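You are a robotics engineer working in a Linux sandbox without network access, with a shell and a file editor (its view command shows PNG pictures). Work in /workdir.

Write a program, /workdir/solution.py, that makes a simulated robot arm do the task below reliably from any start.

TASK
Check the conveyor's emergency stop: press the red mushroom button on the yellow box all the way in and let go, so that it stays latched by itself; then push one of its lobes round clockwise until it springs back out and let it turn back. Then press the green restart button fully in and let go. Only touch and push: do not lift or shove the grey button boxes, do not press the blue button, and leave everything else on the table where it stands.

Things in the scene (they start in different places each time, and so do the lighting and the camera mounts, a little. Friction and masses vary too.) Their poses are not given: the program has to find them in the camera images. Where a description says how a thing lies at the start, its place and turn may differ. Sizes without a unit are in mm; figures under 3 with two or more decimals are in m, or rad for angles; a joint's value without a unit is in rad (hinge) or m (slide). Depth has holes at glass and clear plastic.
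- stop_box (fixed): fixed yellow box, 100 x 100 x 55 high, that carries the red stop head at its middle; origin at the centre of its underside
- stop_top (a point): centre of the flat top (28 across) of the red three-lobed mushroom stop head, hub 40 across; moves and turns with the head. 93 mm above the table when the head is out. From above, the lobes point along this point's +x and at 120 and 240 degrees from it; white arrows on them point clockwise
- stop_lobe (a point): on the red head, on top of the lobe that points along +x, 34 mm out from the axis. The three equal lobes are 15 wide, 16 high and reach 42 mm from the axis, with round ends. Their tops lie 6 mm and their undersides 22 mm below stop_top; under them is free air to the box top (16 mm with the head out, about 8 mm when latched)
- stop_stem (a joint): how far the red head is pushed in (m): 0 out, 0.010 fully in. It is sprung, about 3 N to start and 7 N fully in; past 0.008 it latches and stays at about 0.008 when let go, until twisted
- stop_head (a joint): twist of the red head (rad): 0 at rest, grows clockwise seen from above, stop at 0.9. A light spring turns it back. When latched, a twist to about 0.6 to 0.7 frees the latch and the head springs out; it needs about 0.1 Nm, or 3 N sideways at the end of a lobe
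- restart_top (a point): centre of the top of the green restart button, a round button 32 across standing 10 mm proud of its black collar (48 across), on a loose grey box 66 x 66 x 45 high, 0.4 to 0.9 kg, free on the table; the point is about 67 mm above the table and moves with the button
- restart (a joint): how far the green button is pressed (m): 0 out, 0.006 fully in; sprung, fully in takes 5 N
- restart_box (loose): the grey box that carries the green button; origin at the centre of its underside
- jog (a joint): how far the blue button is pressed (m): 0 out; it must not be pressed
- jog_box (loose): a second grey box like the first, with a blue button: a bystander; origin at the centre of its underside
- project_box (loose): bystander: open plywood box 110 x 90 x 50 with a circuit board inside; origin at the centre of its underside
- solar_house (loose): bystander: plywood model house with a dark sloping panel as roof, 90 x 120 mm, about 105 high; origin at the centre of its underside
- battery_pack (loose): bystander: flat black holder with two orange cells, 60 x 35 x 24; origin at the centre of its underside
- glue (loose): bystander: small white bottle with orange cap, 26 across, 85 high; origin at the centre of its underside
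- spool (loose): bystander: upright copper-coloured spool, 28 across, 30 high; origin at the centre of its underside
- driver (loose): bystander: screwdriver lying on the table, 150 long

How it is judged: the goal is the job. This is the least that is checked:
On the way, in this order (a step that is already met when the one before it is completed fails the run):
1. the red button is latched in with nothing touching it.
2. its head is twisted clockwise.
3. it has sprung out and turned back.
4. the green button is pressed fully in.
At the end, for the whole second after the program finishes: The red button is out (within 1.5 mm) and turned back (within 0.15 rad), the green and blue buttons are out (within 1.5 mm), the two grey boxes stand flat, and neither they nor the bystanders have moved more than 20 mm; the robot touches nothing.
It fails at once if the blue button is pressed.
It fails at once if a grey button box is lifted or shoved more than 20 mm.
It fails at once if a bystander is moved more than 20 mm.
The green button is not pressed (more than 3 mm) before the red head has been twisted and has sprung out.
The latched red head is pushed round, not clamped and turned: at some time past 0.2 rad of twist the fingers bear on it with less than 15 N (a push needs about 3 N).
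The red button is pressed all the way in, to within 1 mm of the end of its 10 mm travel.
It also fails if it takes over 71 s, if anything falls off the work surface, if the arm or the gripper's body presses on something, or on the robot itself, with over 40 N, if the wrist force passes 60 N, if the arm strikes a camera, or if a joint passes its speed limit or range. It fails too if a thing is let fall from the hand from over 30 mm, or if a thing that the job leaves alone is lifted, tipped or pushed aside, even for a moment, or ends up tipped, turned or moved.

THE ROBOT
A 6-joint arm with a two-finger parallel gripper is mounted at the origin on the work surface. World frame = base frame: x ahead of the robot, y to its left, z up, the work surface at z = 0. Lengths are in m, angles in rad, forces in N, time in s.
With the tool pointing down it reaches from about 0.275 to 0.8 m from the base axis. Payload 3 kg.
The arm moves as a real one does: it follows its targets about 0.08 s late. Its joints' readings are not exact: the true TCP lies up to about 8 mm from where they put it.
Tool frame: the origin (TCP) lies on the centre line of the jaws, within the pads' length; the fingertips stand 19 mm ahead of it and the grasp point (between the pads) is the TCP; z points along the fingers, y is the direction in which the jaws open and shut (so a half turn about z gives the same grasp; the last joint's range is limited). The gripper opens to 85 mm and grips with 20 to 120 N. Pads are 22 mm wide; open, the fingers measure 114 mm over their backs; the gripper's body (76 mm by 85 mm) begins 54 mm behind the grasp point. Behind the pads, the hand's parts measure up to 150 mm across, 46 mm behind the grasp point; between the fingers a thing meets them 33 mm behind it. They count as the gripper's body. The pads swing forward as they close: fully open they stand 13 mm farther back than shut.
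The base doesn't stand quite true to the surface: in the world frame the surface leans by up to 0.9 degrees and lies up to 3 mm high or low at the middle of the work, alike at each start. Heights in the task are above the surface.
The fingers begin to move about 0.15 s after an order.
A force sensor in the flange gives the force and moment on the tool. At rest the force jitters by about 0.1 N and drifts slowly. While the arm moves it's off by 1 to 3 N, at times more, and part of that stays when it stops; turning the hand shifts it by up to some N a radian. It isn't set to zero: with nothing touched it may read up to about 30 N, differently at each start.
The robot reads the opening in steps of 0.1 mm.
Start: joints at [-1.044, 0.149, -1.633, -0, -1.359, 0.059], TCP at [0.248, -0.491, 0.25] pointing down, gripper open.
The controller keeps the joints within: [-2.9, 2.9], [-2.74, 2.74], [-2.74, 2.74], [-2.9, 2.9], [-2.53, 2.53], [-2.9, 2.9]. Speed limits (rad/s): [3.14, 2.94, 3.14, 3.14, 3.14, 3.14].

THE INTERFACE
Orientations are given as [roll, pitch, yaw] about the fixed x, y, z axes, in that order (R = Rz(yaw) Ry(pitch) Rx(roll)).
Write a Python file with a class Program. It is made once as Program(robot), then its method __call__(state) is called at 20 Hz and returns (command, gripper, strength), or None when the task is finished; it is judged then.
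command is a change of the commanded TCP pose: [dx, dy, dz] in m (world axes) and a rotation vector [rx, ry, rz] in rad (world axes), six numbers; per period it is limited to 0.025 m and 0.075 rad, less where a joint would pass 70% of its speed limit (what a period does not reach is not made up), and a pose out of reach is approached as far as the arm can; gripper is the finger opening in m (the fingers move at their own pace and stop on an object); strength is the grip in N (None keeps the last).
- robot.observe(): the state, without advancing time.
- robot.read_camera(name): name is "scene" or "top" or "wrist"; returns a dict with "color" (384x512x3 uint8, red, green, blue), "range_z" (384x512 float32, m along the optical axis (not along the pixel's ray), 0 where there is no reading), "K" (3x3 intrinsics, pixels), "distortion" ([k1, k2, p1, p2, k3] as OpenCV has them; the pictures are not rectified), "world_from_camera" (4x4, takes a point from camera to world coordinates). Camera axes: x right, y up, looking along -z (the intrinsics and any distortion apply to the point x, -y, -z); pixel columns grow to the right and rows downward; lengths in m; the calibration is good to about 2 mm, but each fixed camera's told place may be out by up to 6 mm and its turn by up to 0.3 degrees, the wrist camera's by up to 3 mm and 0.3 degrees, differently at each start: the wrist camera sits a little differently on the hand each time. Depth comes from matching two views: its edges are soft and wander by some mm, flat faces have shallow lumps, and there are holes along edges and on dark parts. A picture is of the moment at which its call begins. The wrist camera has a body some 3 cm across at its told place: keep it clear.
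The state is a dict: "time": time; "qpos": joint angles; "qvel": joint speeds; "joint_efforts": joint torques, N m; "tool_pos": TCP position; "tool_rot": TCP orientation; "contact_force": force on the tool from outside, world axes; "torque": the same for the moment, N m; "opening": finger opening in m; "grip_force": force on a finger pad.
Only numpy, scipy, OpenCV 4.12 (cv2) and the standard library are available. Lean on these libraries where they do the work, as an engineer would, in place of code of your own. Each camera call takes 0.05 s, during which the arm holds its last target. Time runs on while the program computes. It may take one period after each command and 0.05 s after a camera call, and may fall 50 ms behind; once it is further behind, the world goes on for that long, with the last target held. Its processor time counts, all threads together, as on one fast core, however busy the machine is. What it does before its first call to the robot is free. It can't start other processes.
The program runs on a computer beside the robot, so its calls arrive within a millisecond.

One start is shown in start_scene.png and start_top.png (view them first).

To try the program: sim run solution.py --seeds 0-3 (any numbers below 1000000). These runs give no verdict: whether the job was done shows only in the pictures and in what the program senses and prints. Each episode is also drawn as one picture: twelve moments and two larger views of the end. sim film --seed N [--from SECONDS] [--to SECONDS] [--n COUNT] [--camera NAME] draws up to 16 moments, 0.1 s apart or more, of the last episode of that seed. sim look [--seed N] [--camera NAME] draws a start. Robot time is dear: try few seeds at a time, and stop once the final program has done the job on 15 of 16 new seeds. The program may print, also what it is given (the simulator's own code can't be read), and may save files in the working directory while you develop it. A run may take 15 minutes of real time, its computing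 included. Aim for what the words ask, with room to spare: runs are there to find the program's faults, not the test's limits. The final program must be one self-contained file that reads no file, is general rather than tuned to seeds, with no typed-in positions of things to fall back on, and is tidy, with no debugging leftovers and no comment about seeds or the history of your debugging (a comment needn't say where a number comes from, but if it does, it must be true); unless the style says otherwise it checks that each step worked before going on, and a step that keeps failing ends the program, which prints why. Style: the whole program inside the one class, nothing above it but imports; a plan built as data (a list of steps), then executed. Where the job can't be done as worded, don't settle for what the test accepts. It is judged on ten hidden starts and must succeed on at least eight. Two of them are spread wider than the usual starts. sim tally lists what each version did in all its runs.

View /workdir/start_scene.png

View /workdir/start_top.png

```bash
cd /workdir; ls -la; sim --help; sim run --help; sim look --help; sim film --help; nproc; python3 -V
```

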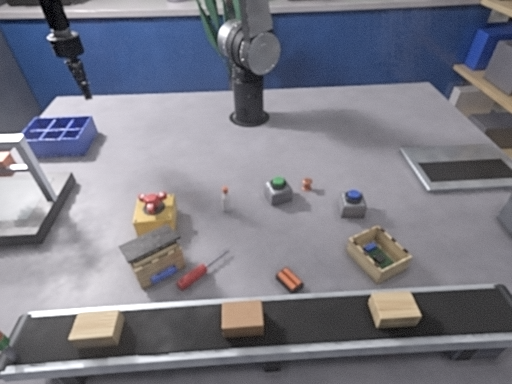

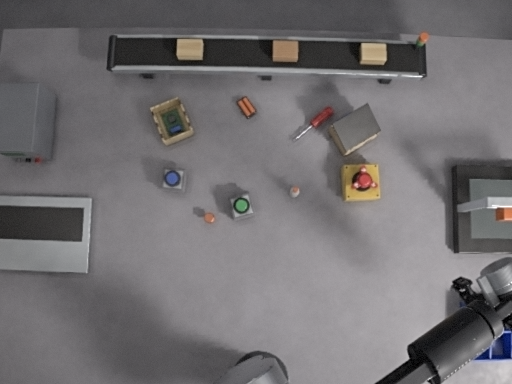

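```text
total 512
drwxr-xr-x  3 agent agent   4096 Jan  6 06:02 .
drwxr-xr-x 23 root  root    4096 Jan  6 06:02 ..
drwxr-xr-x  2 agent agent   4096 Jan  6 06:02 pics
-rw-r--r--  1 agent agent 272810 Jan  1  1970 start_scene.png
-rw-r--r--  1 agent agent 236031 Jan  1  1970 start_top.png
usage: sim [-h] {run,look,film,tally} ...

positional arguments:
  {run,look,film,tally}

options:
  -h, --help            show this help message and exit
usage: sim run [-h] [--seeds SEEDS] [--film] program

positional arguments:
  program

options:
  -h, --help     show this help message and exit
  --seeds SEEDS
  --film
usage: sim look [-h] [--seed SEED] [--camera CAMERA]

options:
  -h, --help       show this help message and exit
  --seed SEED
  --camera CAMERA
usage: sim film [-h] [--seed SEED] [--from START] [--to STOP] [--n N]
                [--camera CAMERA]

options:
  -h, --help       show this help message and exit
  --seed SEED
  --from START
  --to STOP
  --n N
  --camera CAMERA
4
Python 3.13.15
```

```bash
cd /workdir; mkdir -p data; cat > probe0.py <<'E'
import numpy as np, pickle, time
class Program:
    def __init__(s, robot):
        s.r=robot
    def __call__(s, st):
        d={n:s.r.read_camera(n) for n in ("scene","top","wrist")}
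        d['st']=st
        import os
        k=len([f for f in os.listdir('/workdir/data') if f.startswith('s')])
        pickle.dump(d,open('/workdir/data/s%d_%d.pkl'%(k,int(abs(st['contact_force'][0])*1000)),'wb'))
        print(st)
        for n in ("scene","top","wrist"): print(n,d[n]['K'],d[n]['distortion'],d[n]['world_from_camera'])
        return None
E
sim run probe0.py --seeds 0-1; ls data pics; sim tally
```

```text
seed 0: ran (1.45 s)
  peaks (forces smoothed over 0.04 s; joint_speed as a share of its limit): {'wrist_N': 0.02, 'joint_speed': 0.0}
  printed:
    {'time': 0.0, 'qpos': array([-1.04410045e+00,  1.49601292e-01, -1.63352972e+00,  8.36771863e-05,
           -1.35950081e+00,  5.88797961e-02]), 'qvel': array([ 5.57899048e-04, -5.20750760e-04, -1.27367218e-03, -4.77746919e-04,
           -1.50341913e-03, -8.69643043e-05]), 'joint_efforts': array([-1.70019730e-01, -3.45054981e+01,  2.53869534e+01, -7.29064690e-01,
            1.92042917e-05,  1.08557566e-02]), 'tool_pos': array([ 0.24793069, -0.49069968,  0.24975951]), 'tool_rot': array([-3.14157215e+00,  1.04218934e-03, -1.10299783e+00]), 'contact_force': array([  4.29882692,   7.95334619, -13.30214314]), 'torque': array([ 0.24158159, -0.02381796,  0.06457496]), 'grip_force': 0.0, 'opening': 0.08536200000000001}
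    scene [[334.86342908   0.         255.85908087]
     [  0.         334.86342908 196.17036615]
     [  0.           0.           1.        ]] [0.0307797 0.        0.        0.        0.       ] [[ 0.06203859 -0.6588617   0.74970159  1.23521144]
     [ 0.99787916  0.02611361 -0.05962606 -0.04661568]
     [ 0.01970791  0.75181071  0.65908441  0.67685296]
     [ 0.          0.          0.          1.        ]]
    top [[508.16306838   0.         255.62101844]
     [  0.         508.16306838 187.25521404]
     [  0.           0.           1.        ]] [-0.12605898  0.          0.          0.          0.        ] [[-0.00733434  0.9897495  -0.14262589  0.36203606]
     [-0.99989221 -0.00907291 -0.0115432  -0.02311902]
     [-0.01271891  0.14252585  0.98970936  1.46737128]
     [ 0.          0.          0.          1.        ]]
    wrist [[276.30455983   0.         254.06627325]
     [  0.         276.30455983 190.68853788]
     [  0.           0.           1.        ]] [-0.0013703  0.         0.         0.         0.       ] [[-8.92301864e-01  4.30863994e-01  1.34735304e-01  2.62981061e-01]
     [-4.51439217e-01 -8.51719825e-01 -2.66037542e-01 -5.68360407e-01]
     [ 1.30731729e-04 -2.98210595e-01  9.54500091e-01  3.74009694e-01]
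     [ 0.00000000e+00  0.00000000e+00  0.00000000e+00  1.00000000e+00]]
seed 1: ran (1.45 s)
  peaks (forces smoothed over 0.04 s; joint_speed as a share of its limit): {'wrist_N': 0.02, 'joint_speed': 0.0}
  printed:
    {'time': 0.0, 'qpos': array([-1.04409096e+00,  1.49609985e-01, -1.63354295e+00,  7.42347653e-05,
           -1.35949813e+00,  5.89048875e-02]), 'qvel': array([-3.76853089e-04,  1.38184305e-04, -1.07430566e-03,  2.85726503e-05,
            1.09770428e-03,  1.09247823e-03]), 'joint_efforts': array([-1.64109055e-01, -3.45412399e+01,  2.54004436e+01, -7.25016888e-01,
            3.01386931e-02,  2.53352960e-02]), 'tool_pos': array([ 0.24793056, -0.49069461,  0.24974868]), 'tool_rot': array([-3.14158252e+00,  1.06085605e-03, -1.10301145e+00]), 'contact_force': array([ 1.09901621, -7.80246917, -3.43608174]), 'torque': array([ 0.02194571,  0.00979142, -0.00416054]), 'grip_force': 0.0, 'opening': 0.08536200000000001}
    scene [[334.86342908   0.         255.85908087]
     [  0.         334.86342908 196.17036615]
     [  0.           0.           1.        ]] [0.0307797 0.        0.        0.        0.       ] [[ 0.1044842  -0.63420659  0.76607118  1.23792092]
     [ 0.99429158  0.04987048 -0.09432488 -0.06749501]
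     [ 0.02161713  0.77155358  0.63579696  0.63817904]
     [ 0.          0.          0.          1.        ]]
    top [[508.16306838   0.         255.62101844]
     [  0.         508.16306838 187.25521404]
     [  0.           0.           1.        ]] [-0.12605898  0.          0.          0.          0.        ] [[-0.01999143  0.98854035 -0.14962725  0.34457613]
     [-0.99962967 -0.02252651 -0.0152669  -0.01283989]
     [-0.01846252  0.14926663  0.9886246   1.4886134 ]
     [ 0.          0.          0.          1.        ]]
    wrist [[276.30455983   0.         254.06627325]
     [  0.         276.30455983 190.68853788]
     [  0.           0.           1.        ]] [-0.0013703  0.         0.         0.         0.       ] [[-8.92301864e-01  4.30863994e-01  1.34735304e-01  2.62978882e-01]
     [-4.51439217e-01 -8.51719825e-01 -2.66037542e-01 -5.68361032e-01]
     [ 1.30731729e-04 -2.98210595e-01  9.54500091e-01  3.74005967e-01]
     [ 0.00000000e+00  0.00000000e+00  0.00000000e+00  1.00000000e+00]]
2 run
data:
s0_1099.pkl
s1_4298.pkl

pics:
version 1, probe0.py: 2 runs, on seeds 0-1; peak wrist force 0 N, highest fall 0 mm, largest shift of a thing to be left alone 0 mm
The program as it stands hasn't run.
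```

```bash
cd /workdir; for s in 1 2 3 4 5 6; do sim look --seed $s --camera top; done; sim look --seed 1 --camera wrist; ls pics
```

```text
picture: /workdir/pics/look_1.png
picture: /workdir/pics/look_2.png
picture: /workdir/pics/look_3.png
picture: /workdir/pics/look_4.png
picture: /workdir/pics/look_5.png
picture: /workdir/pics/look_6.png
picture: /workdir/pics/look_7.png
look_1.png
look_2.png
look_3.png
look_4.png
look_5.png
look_6.png
look_7.png
```

```bash
cd /workdir; python3 -c "
import cv2,numpy as np
im=[cv2.imread('pics/look_%d.png'%i) for i in range(1,8)]
print([i.shape for i in im])
im=[cv2.resize(i,(512,384)) for i in im]+[np.zeros((384,512,3),np.uint8)]*2
cv2.imwrite('m.png',np.vstack([np.hstack(im[i:i+3]) for i in (0,3,6)]))"
```

View /workdir/m.png

```text
[(384, 512, 3), (384, 512, 3), (384, 512, 3), (384, 512, 3), (384, 512, 3), (384, 512, 3), (384, 512, 3)]
```

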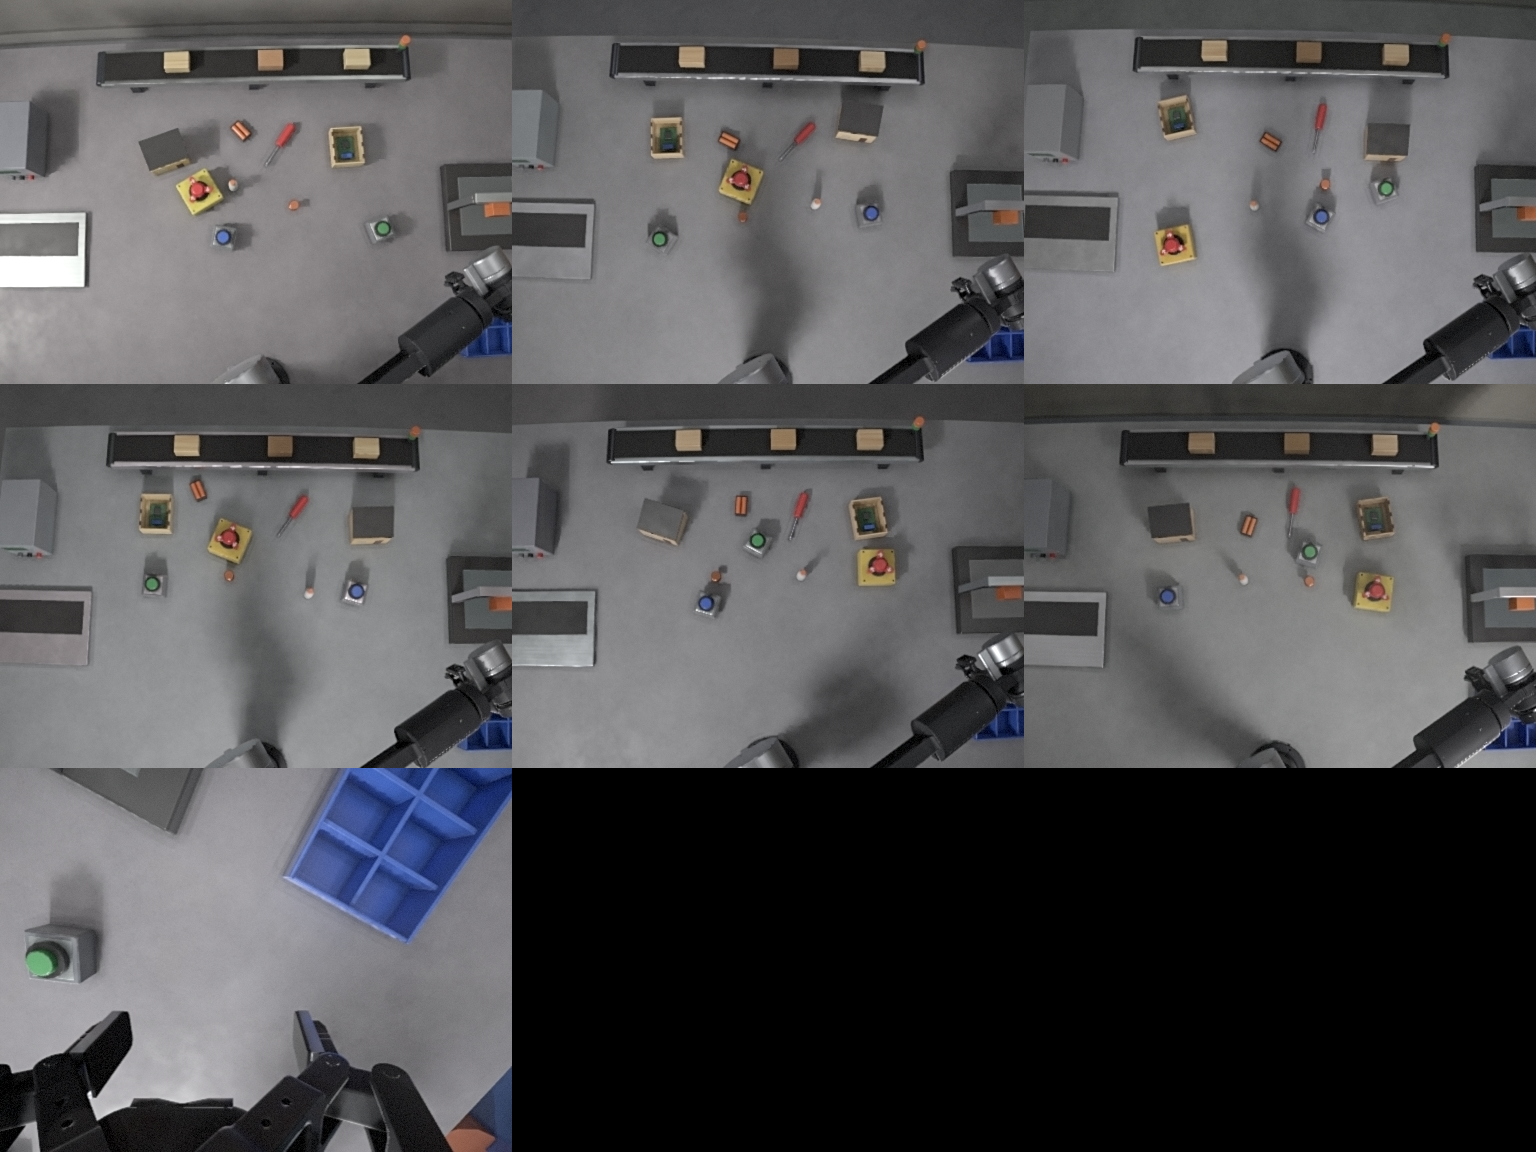

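```bash
cd /workdir; cat > probe1.py <<'E'
import numpy as np, pickle, cv2
from scipy.spatial.transform import Rotation as R
class Program:
    def __init__(s, robot):
        s.r=robot; s.g=s.run(); s.d={}
    def __call__(s, st):
        s.st=st
        c=next(s.g,None)
        return None if c is None else (c,0.0,40)
    def cloud(s,f):
        v,u=np.mgrid[:384,:512]
        n=cv2.undistortPoints(np.stack([u,v],-1).reshape(-1,1,2).astype(np.float32),f['K'],np.array(f['distortion'])).reshape(384,512,2)
        z=f['range_z']; p=np.stack([n[...,0]*z,-n[...,1]*z,-z],-1); T=f['world_from_camera']
        return p@T[:3,:3].T+T[:3,3]
    def go(s,p,yaw,v=0.25):
        p=np.array(p); d=p-s.p; dy=yaw-s.y
        n=int(max(np.linalg.norm(d)/v,abs(dy)/0.8,0.3)*20*1.5)
        t=np.linspace(0,1,n+1); t=np.diff(t*t*(3-2*t))
        for k in t: yield np.r_[d*k,0,0,dy*k]
        s.p=p; s.y=yaw
        for k in range(8): yield np.zeros(6)
        print('err',np.round((s.st['tool_pos']-p)*1000,2),s.st['tool_rot'],yaw,s.st['contact_force'],s.st['opening'])
    def snap(s,k,n='wrist'):
        s.d[k]=s.r.read_camera(n); s.d[k]['st']=s.st; return s.d[k]
    def run(s):
        s.p=s.st['tool_pos']; s.y=s.st['tool_rot'][2]; tag=int(abs(s.st['contact_force'][0])*1000)
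        f=s.snap('top','top'); s.snap('scene','scene'); P=s.cloud(f); h=cv2.cvtColor(f['color'],cv2.COLOR_RGB2HSV)
        ok=(f['range_z']>0)&(P[...,0]<0.75)&(P[...,2]>0.04)
        Y=np.median(P[ok&(h[...,0]>20)&(h[...,0]<35)&(h[...,1]>130)],0)
        G=np.median(P[ok&(h[...,0]>50)&(h[...,0]<85)&(h[...,1]>90)&(h[...,2]>70)],0)
        print(Y,G)
        a=np.arctan2(Y[1],Y[0])
        yield from s.go([Y[0],Y[1],0.22],a); s.snap('r22')
        yield from s.go([Y[0],Y[1],0.17],a); s.snap('r17')
        yield from s.go([Y[0]-.04*np.cos(a),Y[1]-.04*np.sin(a),0.15],a); s.snap('r15')
        yield from s.go([Y[0],Y[1],0.13],a); s.snap('r13')
        f0=s.st['contact_force']; L=[]
        for i in range(200):
            F=s.st['contact_force']-f0; L.append([s.p[2]*1000,s.st['tool_pos'][2]*1000,*F])
            if F[2]>14: break
            s.p[2]-=0.0003; yield np.r_[0,0,-0.0003,0,0,0]
        for i in range(10):
            yield np.zeros(6)
            F=s.st['contact_force']-f0; L.append([s.p[2]*1000,s.st['tool_pos'][2]*1000,*F])
        np.set_printoptions(suppress=True); print(np.round(L,2))
        yield from s.go([Y[0],Y[1],0.13],a,.05)
        yield from s.go([Y[0]-.04*np.cos(a),Y[1]-.04*np.sin(a),0.15],a); s.snap('l15')
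        yield from s.go([Y[0],Y[1],0.2],a)
        a=np.arctan2(G[1],G[0])
        yield from s.go([G[0],G[1],0.2],a)
        yield from s.go([G[0]-.04*np.cos(a),G[1]-.04*np.sin(a),0.15],a); s.snap('g15')
        pickle.dump(s.d,open('/workdir/data/p%d.pkl'%tag,'wb'))
E
sim run probe1.py --seeds 1; python3 -c "
import cv2,numpy as np,pickle
d=pickle.load(open('data/p1099.pkl','rb'))
ks=['r22','r17','r15','r13','l15','g15']
c=[d[k]['color'][...,::-1] for k in ks]
z=[cv2.applyColorMap(np.clip(d[k]['range_z']*650,0,255).astype(np.uint8),cv2.COLORMAP_TURBO) for k in ks]
cv2.imwrite('m.png',np.vstack([np.hstack(c[:3]),np.hstack(z[:3]),np.hstack(c[3:]),np.hstack(z[3:])]))"
```

View /workdir/m.png

```text
seed 1: ran (20.7 s)
  peaks (forces smoothed over 0.04 s; joint_speed as a share of its limit): {'wrist_N': 17.12, 'joint_speed': 0.19}
  printed:
    [0.55098223 0.16164114 0.05353858] [ 0.43700184 -0.3488336   0.05357119]
    err [ 0.07 -0.04  0.35] [-3.14152255e+00  2.57055109e-04  2.85663536e-01] 0.28536232450228477 [ 2.07632416 -3.45927634 -3.65254031] 0.0
    err [-0.34 -0.2  -0.59] [3.14150526e+00 2.88997021e-03 2.85645124e-01] 0.28536232450228477 [ 2.31529434 -3.33180199 -2.91424465] 0.0
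    err [-0.9  -0.68 -0.86] [3.14149493e+00 2.83749408e-03 2.85735044e-01] 0.28536232450228477 [ 2.57074223 -2.78347848 -3.63996257] 0.0
    err [-0.41  2.11  0.84] [-3.14146605e+00 -9.00809632e-04  2.88858931e-01] 0.28536232450228477 [ 1.64880744 -3.01512323 -2.96427785] 0.0
    [[130.   130.84   0.     0.     0.  ]
     [129.7  130.84   0.39  -0.06  -0.3 ]
     [129.4  130.84   0.58  -0.48  -0.28]
     [129.1  130.84   0.75  -0.38  -0.25]
     [128.8  130.84   0.69  -0.58   0.17]
     [128.5  130.83   0.39  -0.22   0.45]
     [128.2  130.83   0.37   0.19  -0.18]
     [127.9  130.7    0.53  -0.21  -0.11]
     [127.6  130.21   0.9   -0.41  -0.07]
     [127.3  129.7    0.75  -0.17   0.24]
     [127.   129.24   0.49   0.05  -0.11]
     [126.7  128.86   0.52  -0.24   0.28]
     [126.4  128.57   0.72  -0.06   0.32]
     [126.1  128.33   0.86   0.23  -0.04]
     [125.8  128.12   0.41  -0.03  -0.04]
     [125.5  127.9    0.38  -0.14   0.35]
     [125.2  127.7    0.4   -0.34   0.05]
     [124.9  127.46   0.83  -0.15   0.49]
     [124.6  126.84   0.81   0.06  -0.35]
     [124.3  126.14   0.85  -0.1    0.09]
     [124.   125.54   0.45   0.14   0.21]
     [123.7  125.05   0.31   0.32  -0.23]
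     [123.4  124.64   0.41  -0.03  -0.17]
     [123.1  124.28   0.36  -0.11  -0.07]
     [122.8  123.95   0.72  -0.05   0.04]
     [122.5  123.62   0.41   0.06  -0.27]
     [122.2  123.29   0.6    0.01   0.06]
     [121.9  122.97   0.4   -0.06   0.28]
     [121.6  122.65   0.4   -0.01  -0.14]
     [121.3  122.32   0.48  -0.12   0.02]
     [121.   122.01   0.75  -0.09  -0.21]
     [120.7  121.72   0.5   -0.27  -0.16]
     [120.4  121.41   0.87  -0.33   0.24]
     [120.1  121.09   0.77  -0.18   0.17]
     [119.8  120.79   0.97   0.01   0.1 ]
     [119.5  120.48   0.72   0.19   0.12]
     [119.2  120.18   0.48  -0.11   0.09]
     [118.9  119.88   0.48   0.01  -0.29]
     [118.6  119.59   0.52  -0.2    0.08]
     [118.3  119.28   0.75  -0.11  -0.15]
     [118.   118.97   0.84   0.15   0.05]
     [117.7  118.68   0.79   0.13   0.22]
     [117.4  118.38   0.83  -0.18   0.2 ]
     [117.1  118.06   0.81   0.05   0.35]
     [116.8  117.78   0.64   0.04   0.64]
     [116.5  117.48   0.16  -0.23   0.62]
     [116.2  117.29  -0.73   0.05   3.84]
     [115.9  117.17  -1.02  -0.17   3.7 ]
     [115.6  117.01  -1.71  -0.31   3.59]
     [115.3  116.79  -1.98  -0.41   3.52]
     [115.   116.42  -0.79   0.13   4.27]
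     [114.7  115.91  -0.79   0.04   3.87]
     [114.4  115.49  -0.41   0.13   4.58]
     [114.1  115.17  -0.09   0.07   4.7 ]
     [113.8  114.87  -0.41   0.03   4.44]
     [113.5  114.6   -0.32   0.1    4.54]
     [113.2  114.3   -0.69   0.01   4.91]
     [112.9  113.99  -0.39   0.48   4.82]
     [112.6  113.69  -0.42   0.7    5.39]
     [112.3  113.39  -0.37   0.7    5.34]
     [112.   113.08  -0.35   0.75   5.2 ]
     [111.7  112.78  -0.17   0.73   5.2 ]
     [111.4  112.5   -0.55   0.83   5.45]
     [111.1  112.22  -0.65   0.75   5.64]
     [110.8  111.93  -0.5    0.89   5.61]
     [110.5  111.65  -0.84   0.78   5.79]
     [110.2  111.35  -0.8    1.16   6.  ]
     [109.9  111.07  -0.45   0.97   6.24]
     [109.6  110.79  -0.68   1.19   6.15]
     [109.3  110.5   -0.79   0.74   6.07]
     [109.   110.21  -0.9    1.35   6.3 ]
     [108.7  109.92  -0.95   1.22   6.41]
     [108.4  109.64  -0.91   1.13   5.98]
     [108.1  109.36  -0.99   1.11   6.66]
     [107.8  109.04  -1.01   1.05   6.24]
     [107.5  108.73  -1.25   1.05   6.04]
     [107.2  108.43  -0.86   1.22   6.14]
     [106.9  108.15  -0.95   1.15   6.64]
     [106.6  107.87  -1.02   1.03   6.68]
     [106.3  107.58  -1.13   1.11   6.78]
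     [106.   107.29  -1.02   1.31   7.17]
     [105.7  107.17  -2.57   1.56  13.33]
     [105.4  107.15  -2.56   1.44  14.48]
     [105.4  107.12  -2.91   1.25  15.99]
     [105.4  107.12  -2.75   1.69  16.47]
     [105.4  107.12  -2.93   1.27  16.36]
     [105.4  107.11  -2.79   1.32  16.49]
     [105.4  107.13  -2.94   1.61  16.43]
     [105.4  107.11  -3.09   1.32  16.44]
     [105.4  107.12  -2.7    1.08  16.21]
     [105.4  107.12  -3.03   1.33  16.44]
     [105.4  107.13  -2.9    1.51  16.26]
     [105.4  107.12  -2.98   1.5   16.24]]
    err [-0.11 -0.31  0.02] [-3.14156567  0.00058325  0.28527574] 0.28536232450228477 [ 2.41021582 -3.130146   -3.52420537] 0.0
    err [ 1.83 -1.55  3.62] [-3.14117978 -0.00577476  0.28243787] 0.28536232450228477 [ 2.37511427 -2.76567918 -3.59429244] 0.0
    err [-1.7   1.03 -1.2 ] [3.14148241 0.00325162 0.28775709] 0.28536232450228477 [ 2.18181702 -3.31114711 -3.67934223] 0.0
    err [-0.17 -0.38  0.35] [-3.14153402  0.00032101 -0.67408995] -0.6736686031242448 [ 2.38322439 -6.57938281 -3.00682775] 0.0
    err [ 0.19 -1.83  1.27] [-3.14147657 -0.00052028 -0.67614973] -0.6736686031242448 [ 2.50456878 -6.32181329 -3.81457192] 0.0
seed 1 drawn, picture: /workdir/pics/film_3_1.png
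1 run
```

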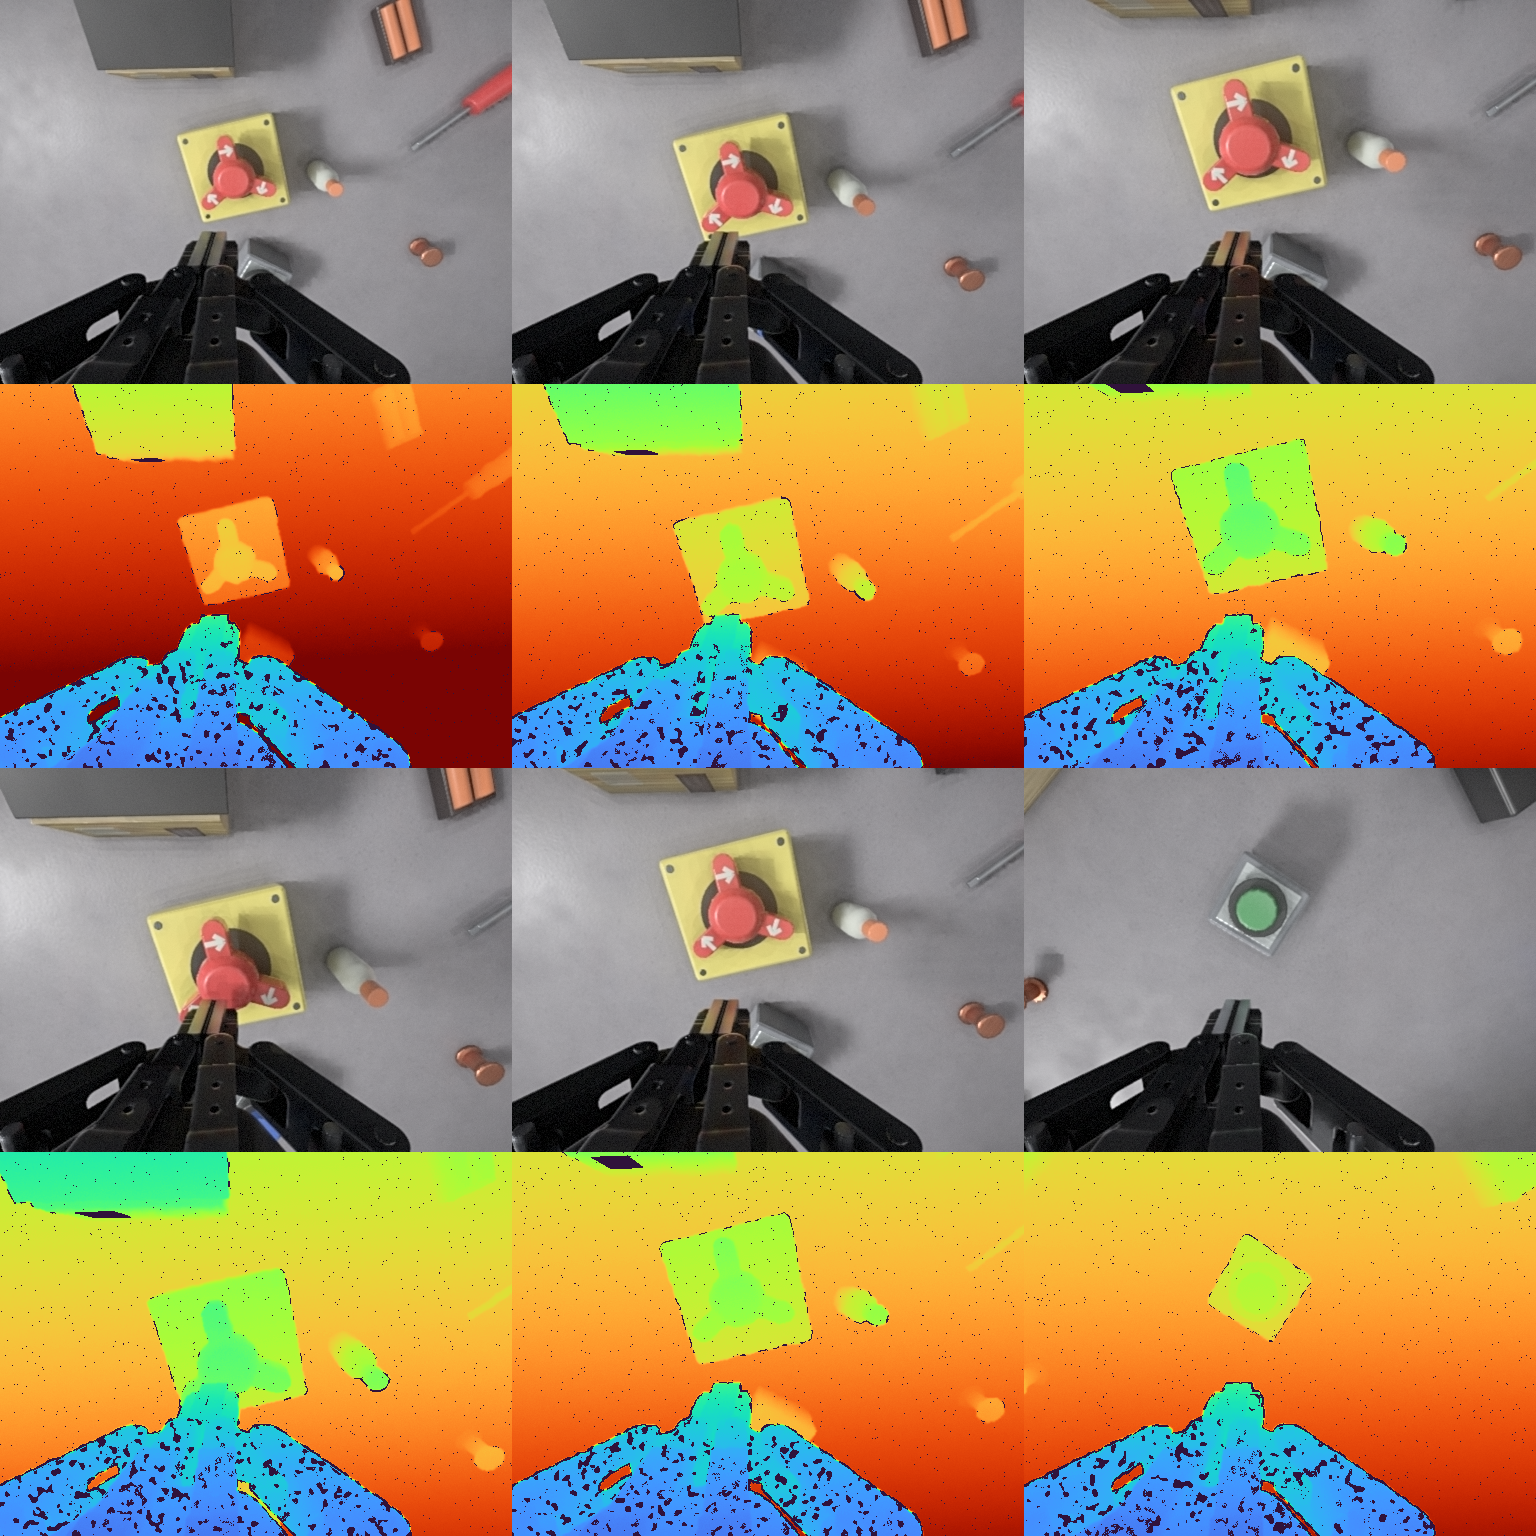

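```bash
cd /workdir; cat > an.py <<'E'
import cv2,numpy as np,pickle
from scipy.spatial.transform import Rotation as R
from probe1 import Program
np.set_printoptions(suppress=True,precision=2)
d=pickle.load(open('data/p1099.pkl','rb'))
for k in ['r22','r17','r15','r13','l15']:
    f=d[k];P=Program.cloud(None,f);h=cv2.cvtColor(f['color'],cv2.COLOR_RGB2HSV)
    ok=(f['range_z']>0)&(np.hypot(P[...,0]-.551,P[...,1]-.1616)<.07)&(P[...,2]<.108)
    rm=ok&((h[...,0]<8)|(h[...,0]>170))&(h[...,1]>90); ym=ok&(h[...,0]>20)&(h[...,0]<35)&(h[...,1]>80)
    r=P[rm];y=P[ym]
    zt=np.percentile(r[:,2],90);t=r[r[:,2]>zt-.0025]
    print(k,t.mean(0)*1000,t[:,2].std()*1000,np.median(y[:,2])*1000,np.median(h[rm],0),np.median(h[ym],0), cv2.minAreaRect((y[abs(y[:,2]-np.median(y[:,2]))<.002][:,:2]*1000).astype(np.float32)))
    st=f['st'];Q=(P-st['tool_pos'])@R.from_euler('xyz',st['tool_rot']).as_matrix()*1000
    if k in('r22','r15'):
      for z in range(20,-40,-4):
        m=(f['range_z']>0)&(abs(Q[...,2]-z)<2)&(abs(Q[...,0])<25)&(abs(Q[...,1])<70)
        if m.sum()>3: print('   ',z,m.sum(),np.percentile(Q[m][:,0],[5,50,95]),np.percentile(Q[m][:,1],[1,50,99]))
f=d['r22'];st=f['st'];T=np.linalg.inv(f['world_from_camera']);Rt=R.from_euler('xyz',st['tool_rot']).as_matrix()
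ims=[]
for k in('r22','g15'):
  im=cv2.resize(d[k]['color'][210:310,160:270,::-1],None,fx=7,fy=7,interpolation=cv2.INTER_CUBIC)
  for p in [(11,0,19),(11,7,19),(11,-7,19),(11,0,0),(11,0,-19)]:
    c=T@np.r_[st['tool_pos']+Rt@np.array(p)/1000,1];u=f['K']@np.array([c[0],-c[1],-c[2]]);u=u[:2]/u[2]
    cv2.circle(im,(int((u[0]-160+.5)*7),int((u[1]-210+.5)*7)),3,(0,255,0),-1)
  ims.append(im)
cv2.imwrite('m.png',np.hstack(ims))
f=d['g15'];P=Program.cloud(None,f);h=cv2.cvtColor(f['color'],cv2.COLOR_RGB2HSV)
m=(f['range_z']>0)&(h[...,0]>50)&(h[...,0]<85)&(h[...,1]>70);print(np.median(P[m],0)*1000,np.median(h[m],0))
for n in('top','scene'):
  f=d[n];P=Program.cloud(None,f);h=cv2.cvtColor(f['color'],cv2.COLOR_RGB2HSV)
  m=(f['range_z']>0)&(h[...,0]>50)&(h[...,0]<85)&(h[...,1]>70)&(np.hypot(P[...,0]-.437,P[...,1]+.349)<.05);print(m.sum(),np.percentile(P[m],[5,50,95],axis=0)*1000,np.median(h[m],0))
E
python3 an.py
```

View /workdir/m.png

View /workdir/pics/film_3_1.png

```text
r22 [561.08 161.58  99.68] 0.8075437462829999 62.03659162563138 [  2. 138. 214.] [ 26. 105. 216.] ((561.60693359375, 162.4193115234375), (96.78365325927734, 96.98538970947266), 29.204477310180664)
    20 24 [-11.54  -1.23   6.65] [-37.84   5.58  12.34]
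    16 18 [-21.43  -3.75   9.04] [-38.57   5.37  19.65]
    12 60 [-15.23   8.95  10.18] [-40.98  -1.39  11.16]
    8 154 [-5.03  9.36 10.46] [-40.64   1.75  12.28]
    4 175 [-9.65  8.35 10.2 ] [-45.77   1.73  32.99]
    0 203 [ 3.2   7.63 10.41] [-35.84   0.9   37.38]
    -4 234 [-2.54  8.15 10.53] [-27.88   1.25  26.51]
    -8 227 [-3.55  9.23 10.5 ] [-34.58   0.97  45.8 ]
    -12 234 [-0.2   9.35 10.6 ] [-56.7    0.73  33.66]
    -16 232 [-3.83  9.72 10.47] [-57.14  -0.68  37.16]
    -20 314 [-0.58  8.52 10.58] [-54.36  -1.5   36.58]
    -24 312 [-4.35  8.81 12.04] [-48.    -1.84  39.76]
    -28 717 [-1.88 10.62 12.5 ] [-44.61  -2.29  37.04]
    -32 1123 [-7.93 10.4  12.39] [-38.65  -3.48  36.48]
    -36 1751 [-8.59  9.62 11.87] [-39.56  15.06  35.05]
r17 [561.46 161.68  99.67] 0.8015277234182345 62.02608451758232 [  1. 141. 214.] [ 26. 106. 214.] ((561.82080078125, 162.46192932128906), (97.07080078125, 96.71748352050781), 29.287769317626953)
r15 [561.4  161.07  99.53] 0.8091839150551472 61.85111592597532 [  2. 139. 215.] [ 26. 105. 215.] ((561.4296264648438, 161.70635986328125), (96.99214172363281, 96.74117279052734), 29.134845733642578)
    20 17 [-19.82   5.52   6.88] [-14.33   0.03  12.97]
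    16 21 [-22.47   2.64   8.28] [-36.74   5.96  27.78]
    12 68 [-5.17  9.36 10.24] [-29.38  -0.15  12.68]
    8 149 [-3.06  9.47 10.49] [-27.05   2.28  12.92]
    4 168 [ 0.53  9.16 10.2 ] [-29.26   0.65  20.18]
    0 206 [ 1.86  7.99 10.18] [-16.64   0.66  31.94]
    -4 217 [-3.63  7.99 10.41] [-55.51   1.74  36.85]
    -8 247 [-0.24  8.45 10.51] [-33.6    2.02  33.18]
    -12 262 [ 0.8   9.61 10.58] [-45.34   0.8   27.77]
    -16 228 [-0.03  9.65 10.49] [-44.72  -0.17  38.69]
    -20 320 [-0.11  8.3  10.37] [-51.37  -1.46  31.06]
    -24 309 [-2.32  8.18 12.03] [-57.33   0.16  34.03]
    -28 695 [-3.17 10.4  12.53] [-43.83  -2.15  38.56]
    -32 1143 [-8.43  9.99 12.26] [-42.16  -3.33  34.36]
    -36 1672 [-8.73  9.45 11.77] [-39.13  15.42  34.67]
r13 [563.02 161.74  99.76] 1.130728733650634 62.040508918880924 [  1. 144. 193.] [ 26. 106. 214.] ((561.865234375, 162.80661010742188), (96.94108581542969, 96.87456512451172), 28.665515899658203)
l15 [561.52 161.07  91.55] 0.8161370817149928 61.832770535086745 [  2. 138. 213.] [ 26. 105. 218.] ((561.2640380859375, 161.73590087890625), (97.14573669433594, 96.85350036621094), 29.15447425842285)
[ 441.21 -360.89   66.47] [ 66.  85. 172.]
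77 [[ 428.05 -369.01   40.95]
 [ 439.42 -351.83   52.05]
 [ 448.51 -338.03   59.4 ]] [ 64.  83. 144.]
67 [[ 429.7  -369.09   43.18]
 [ 453.13 -358.79   50.63]
 [ 461.69 -347.53   53.32]] [ 65.  87. 154.]
```

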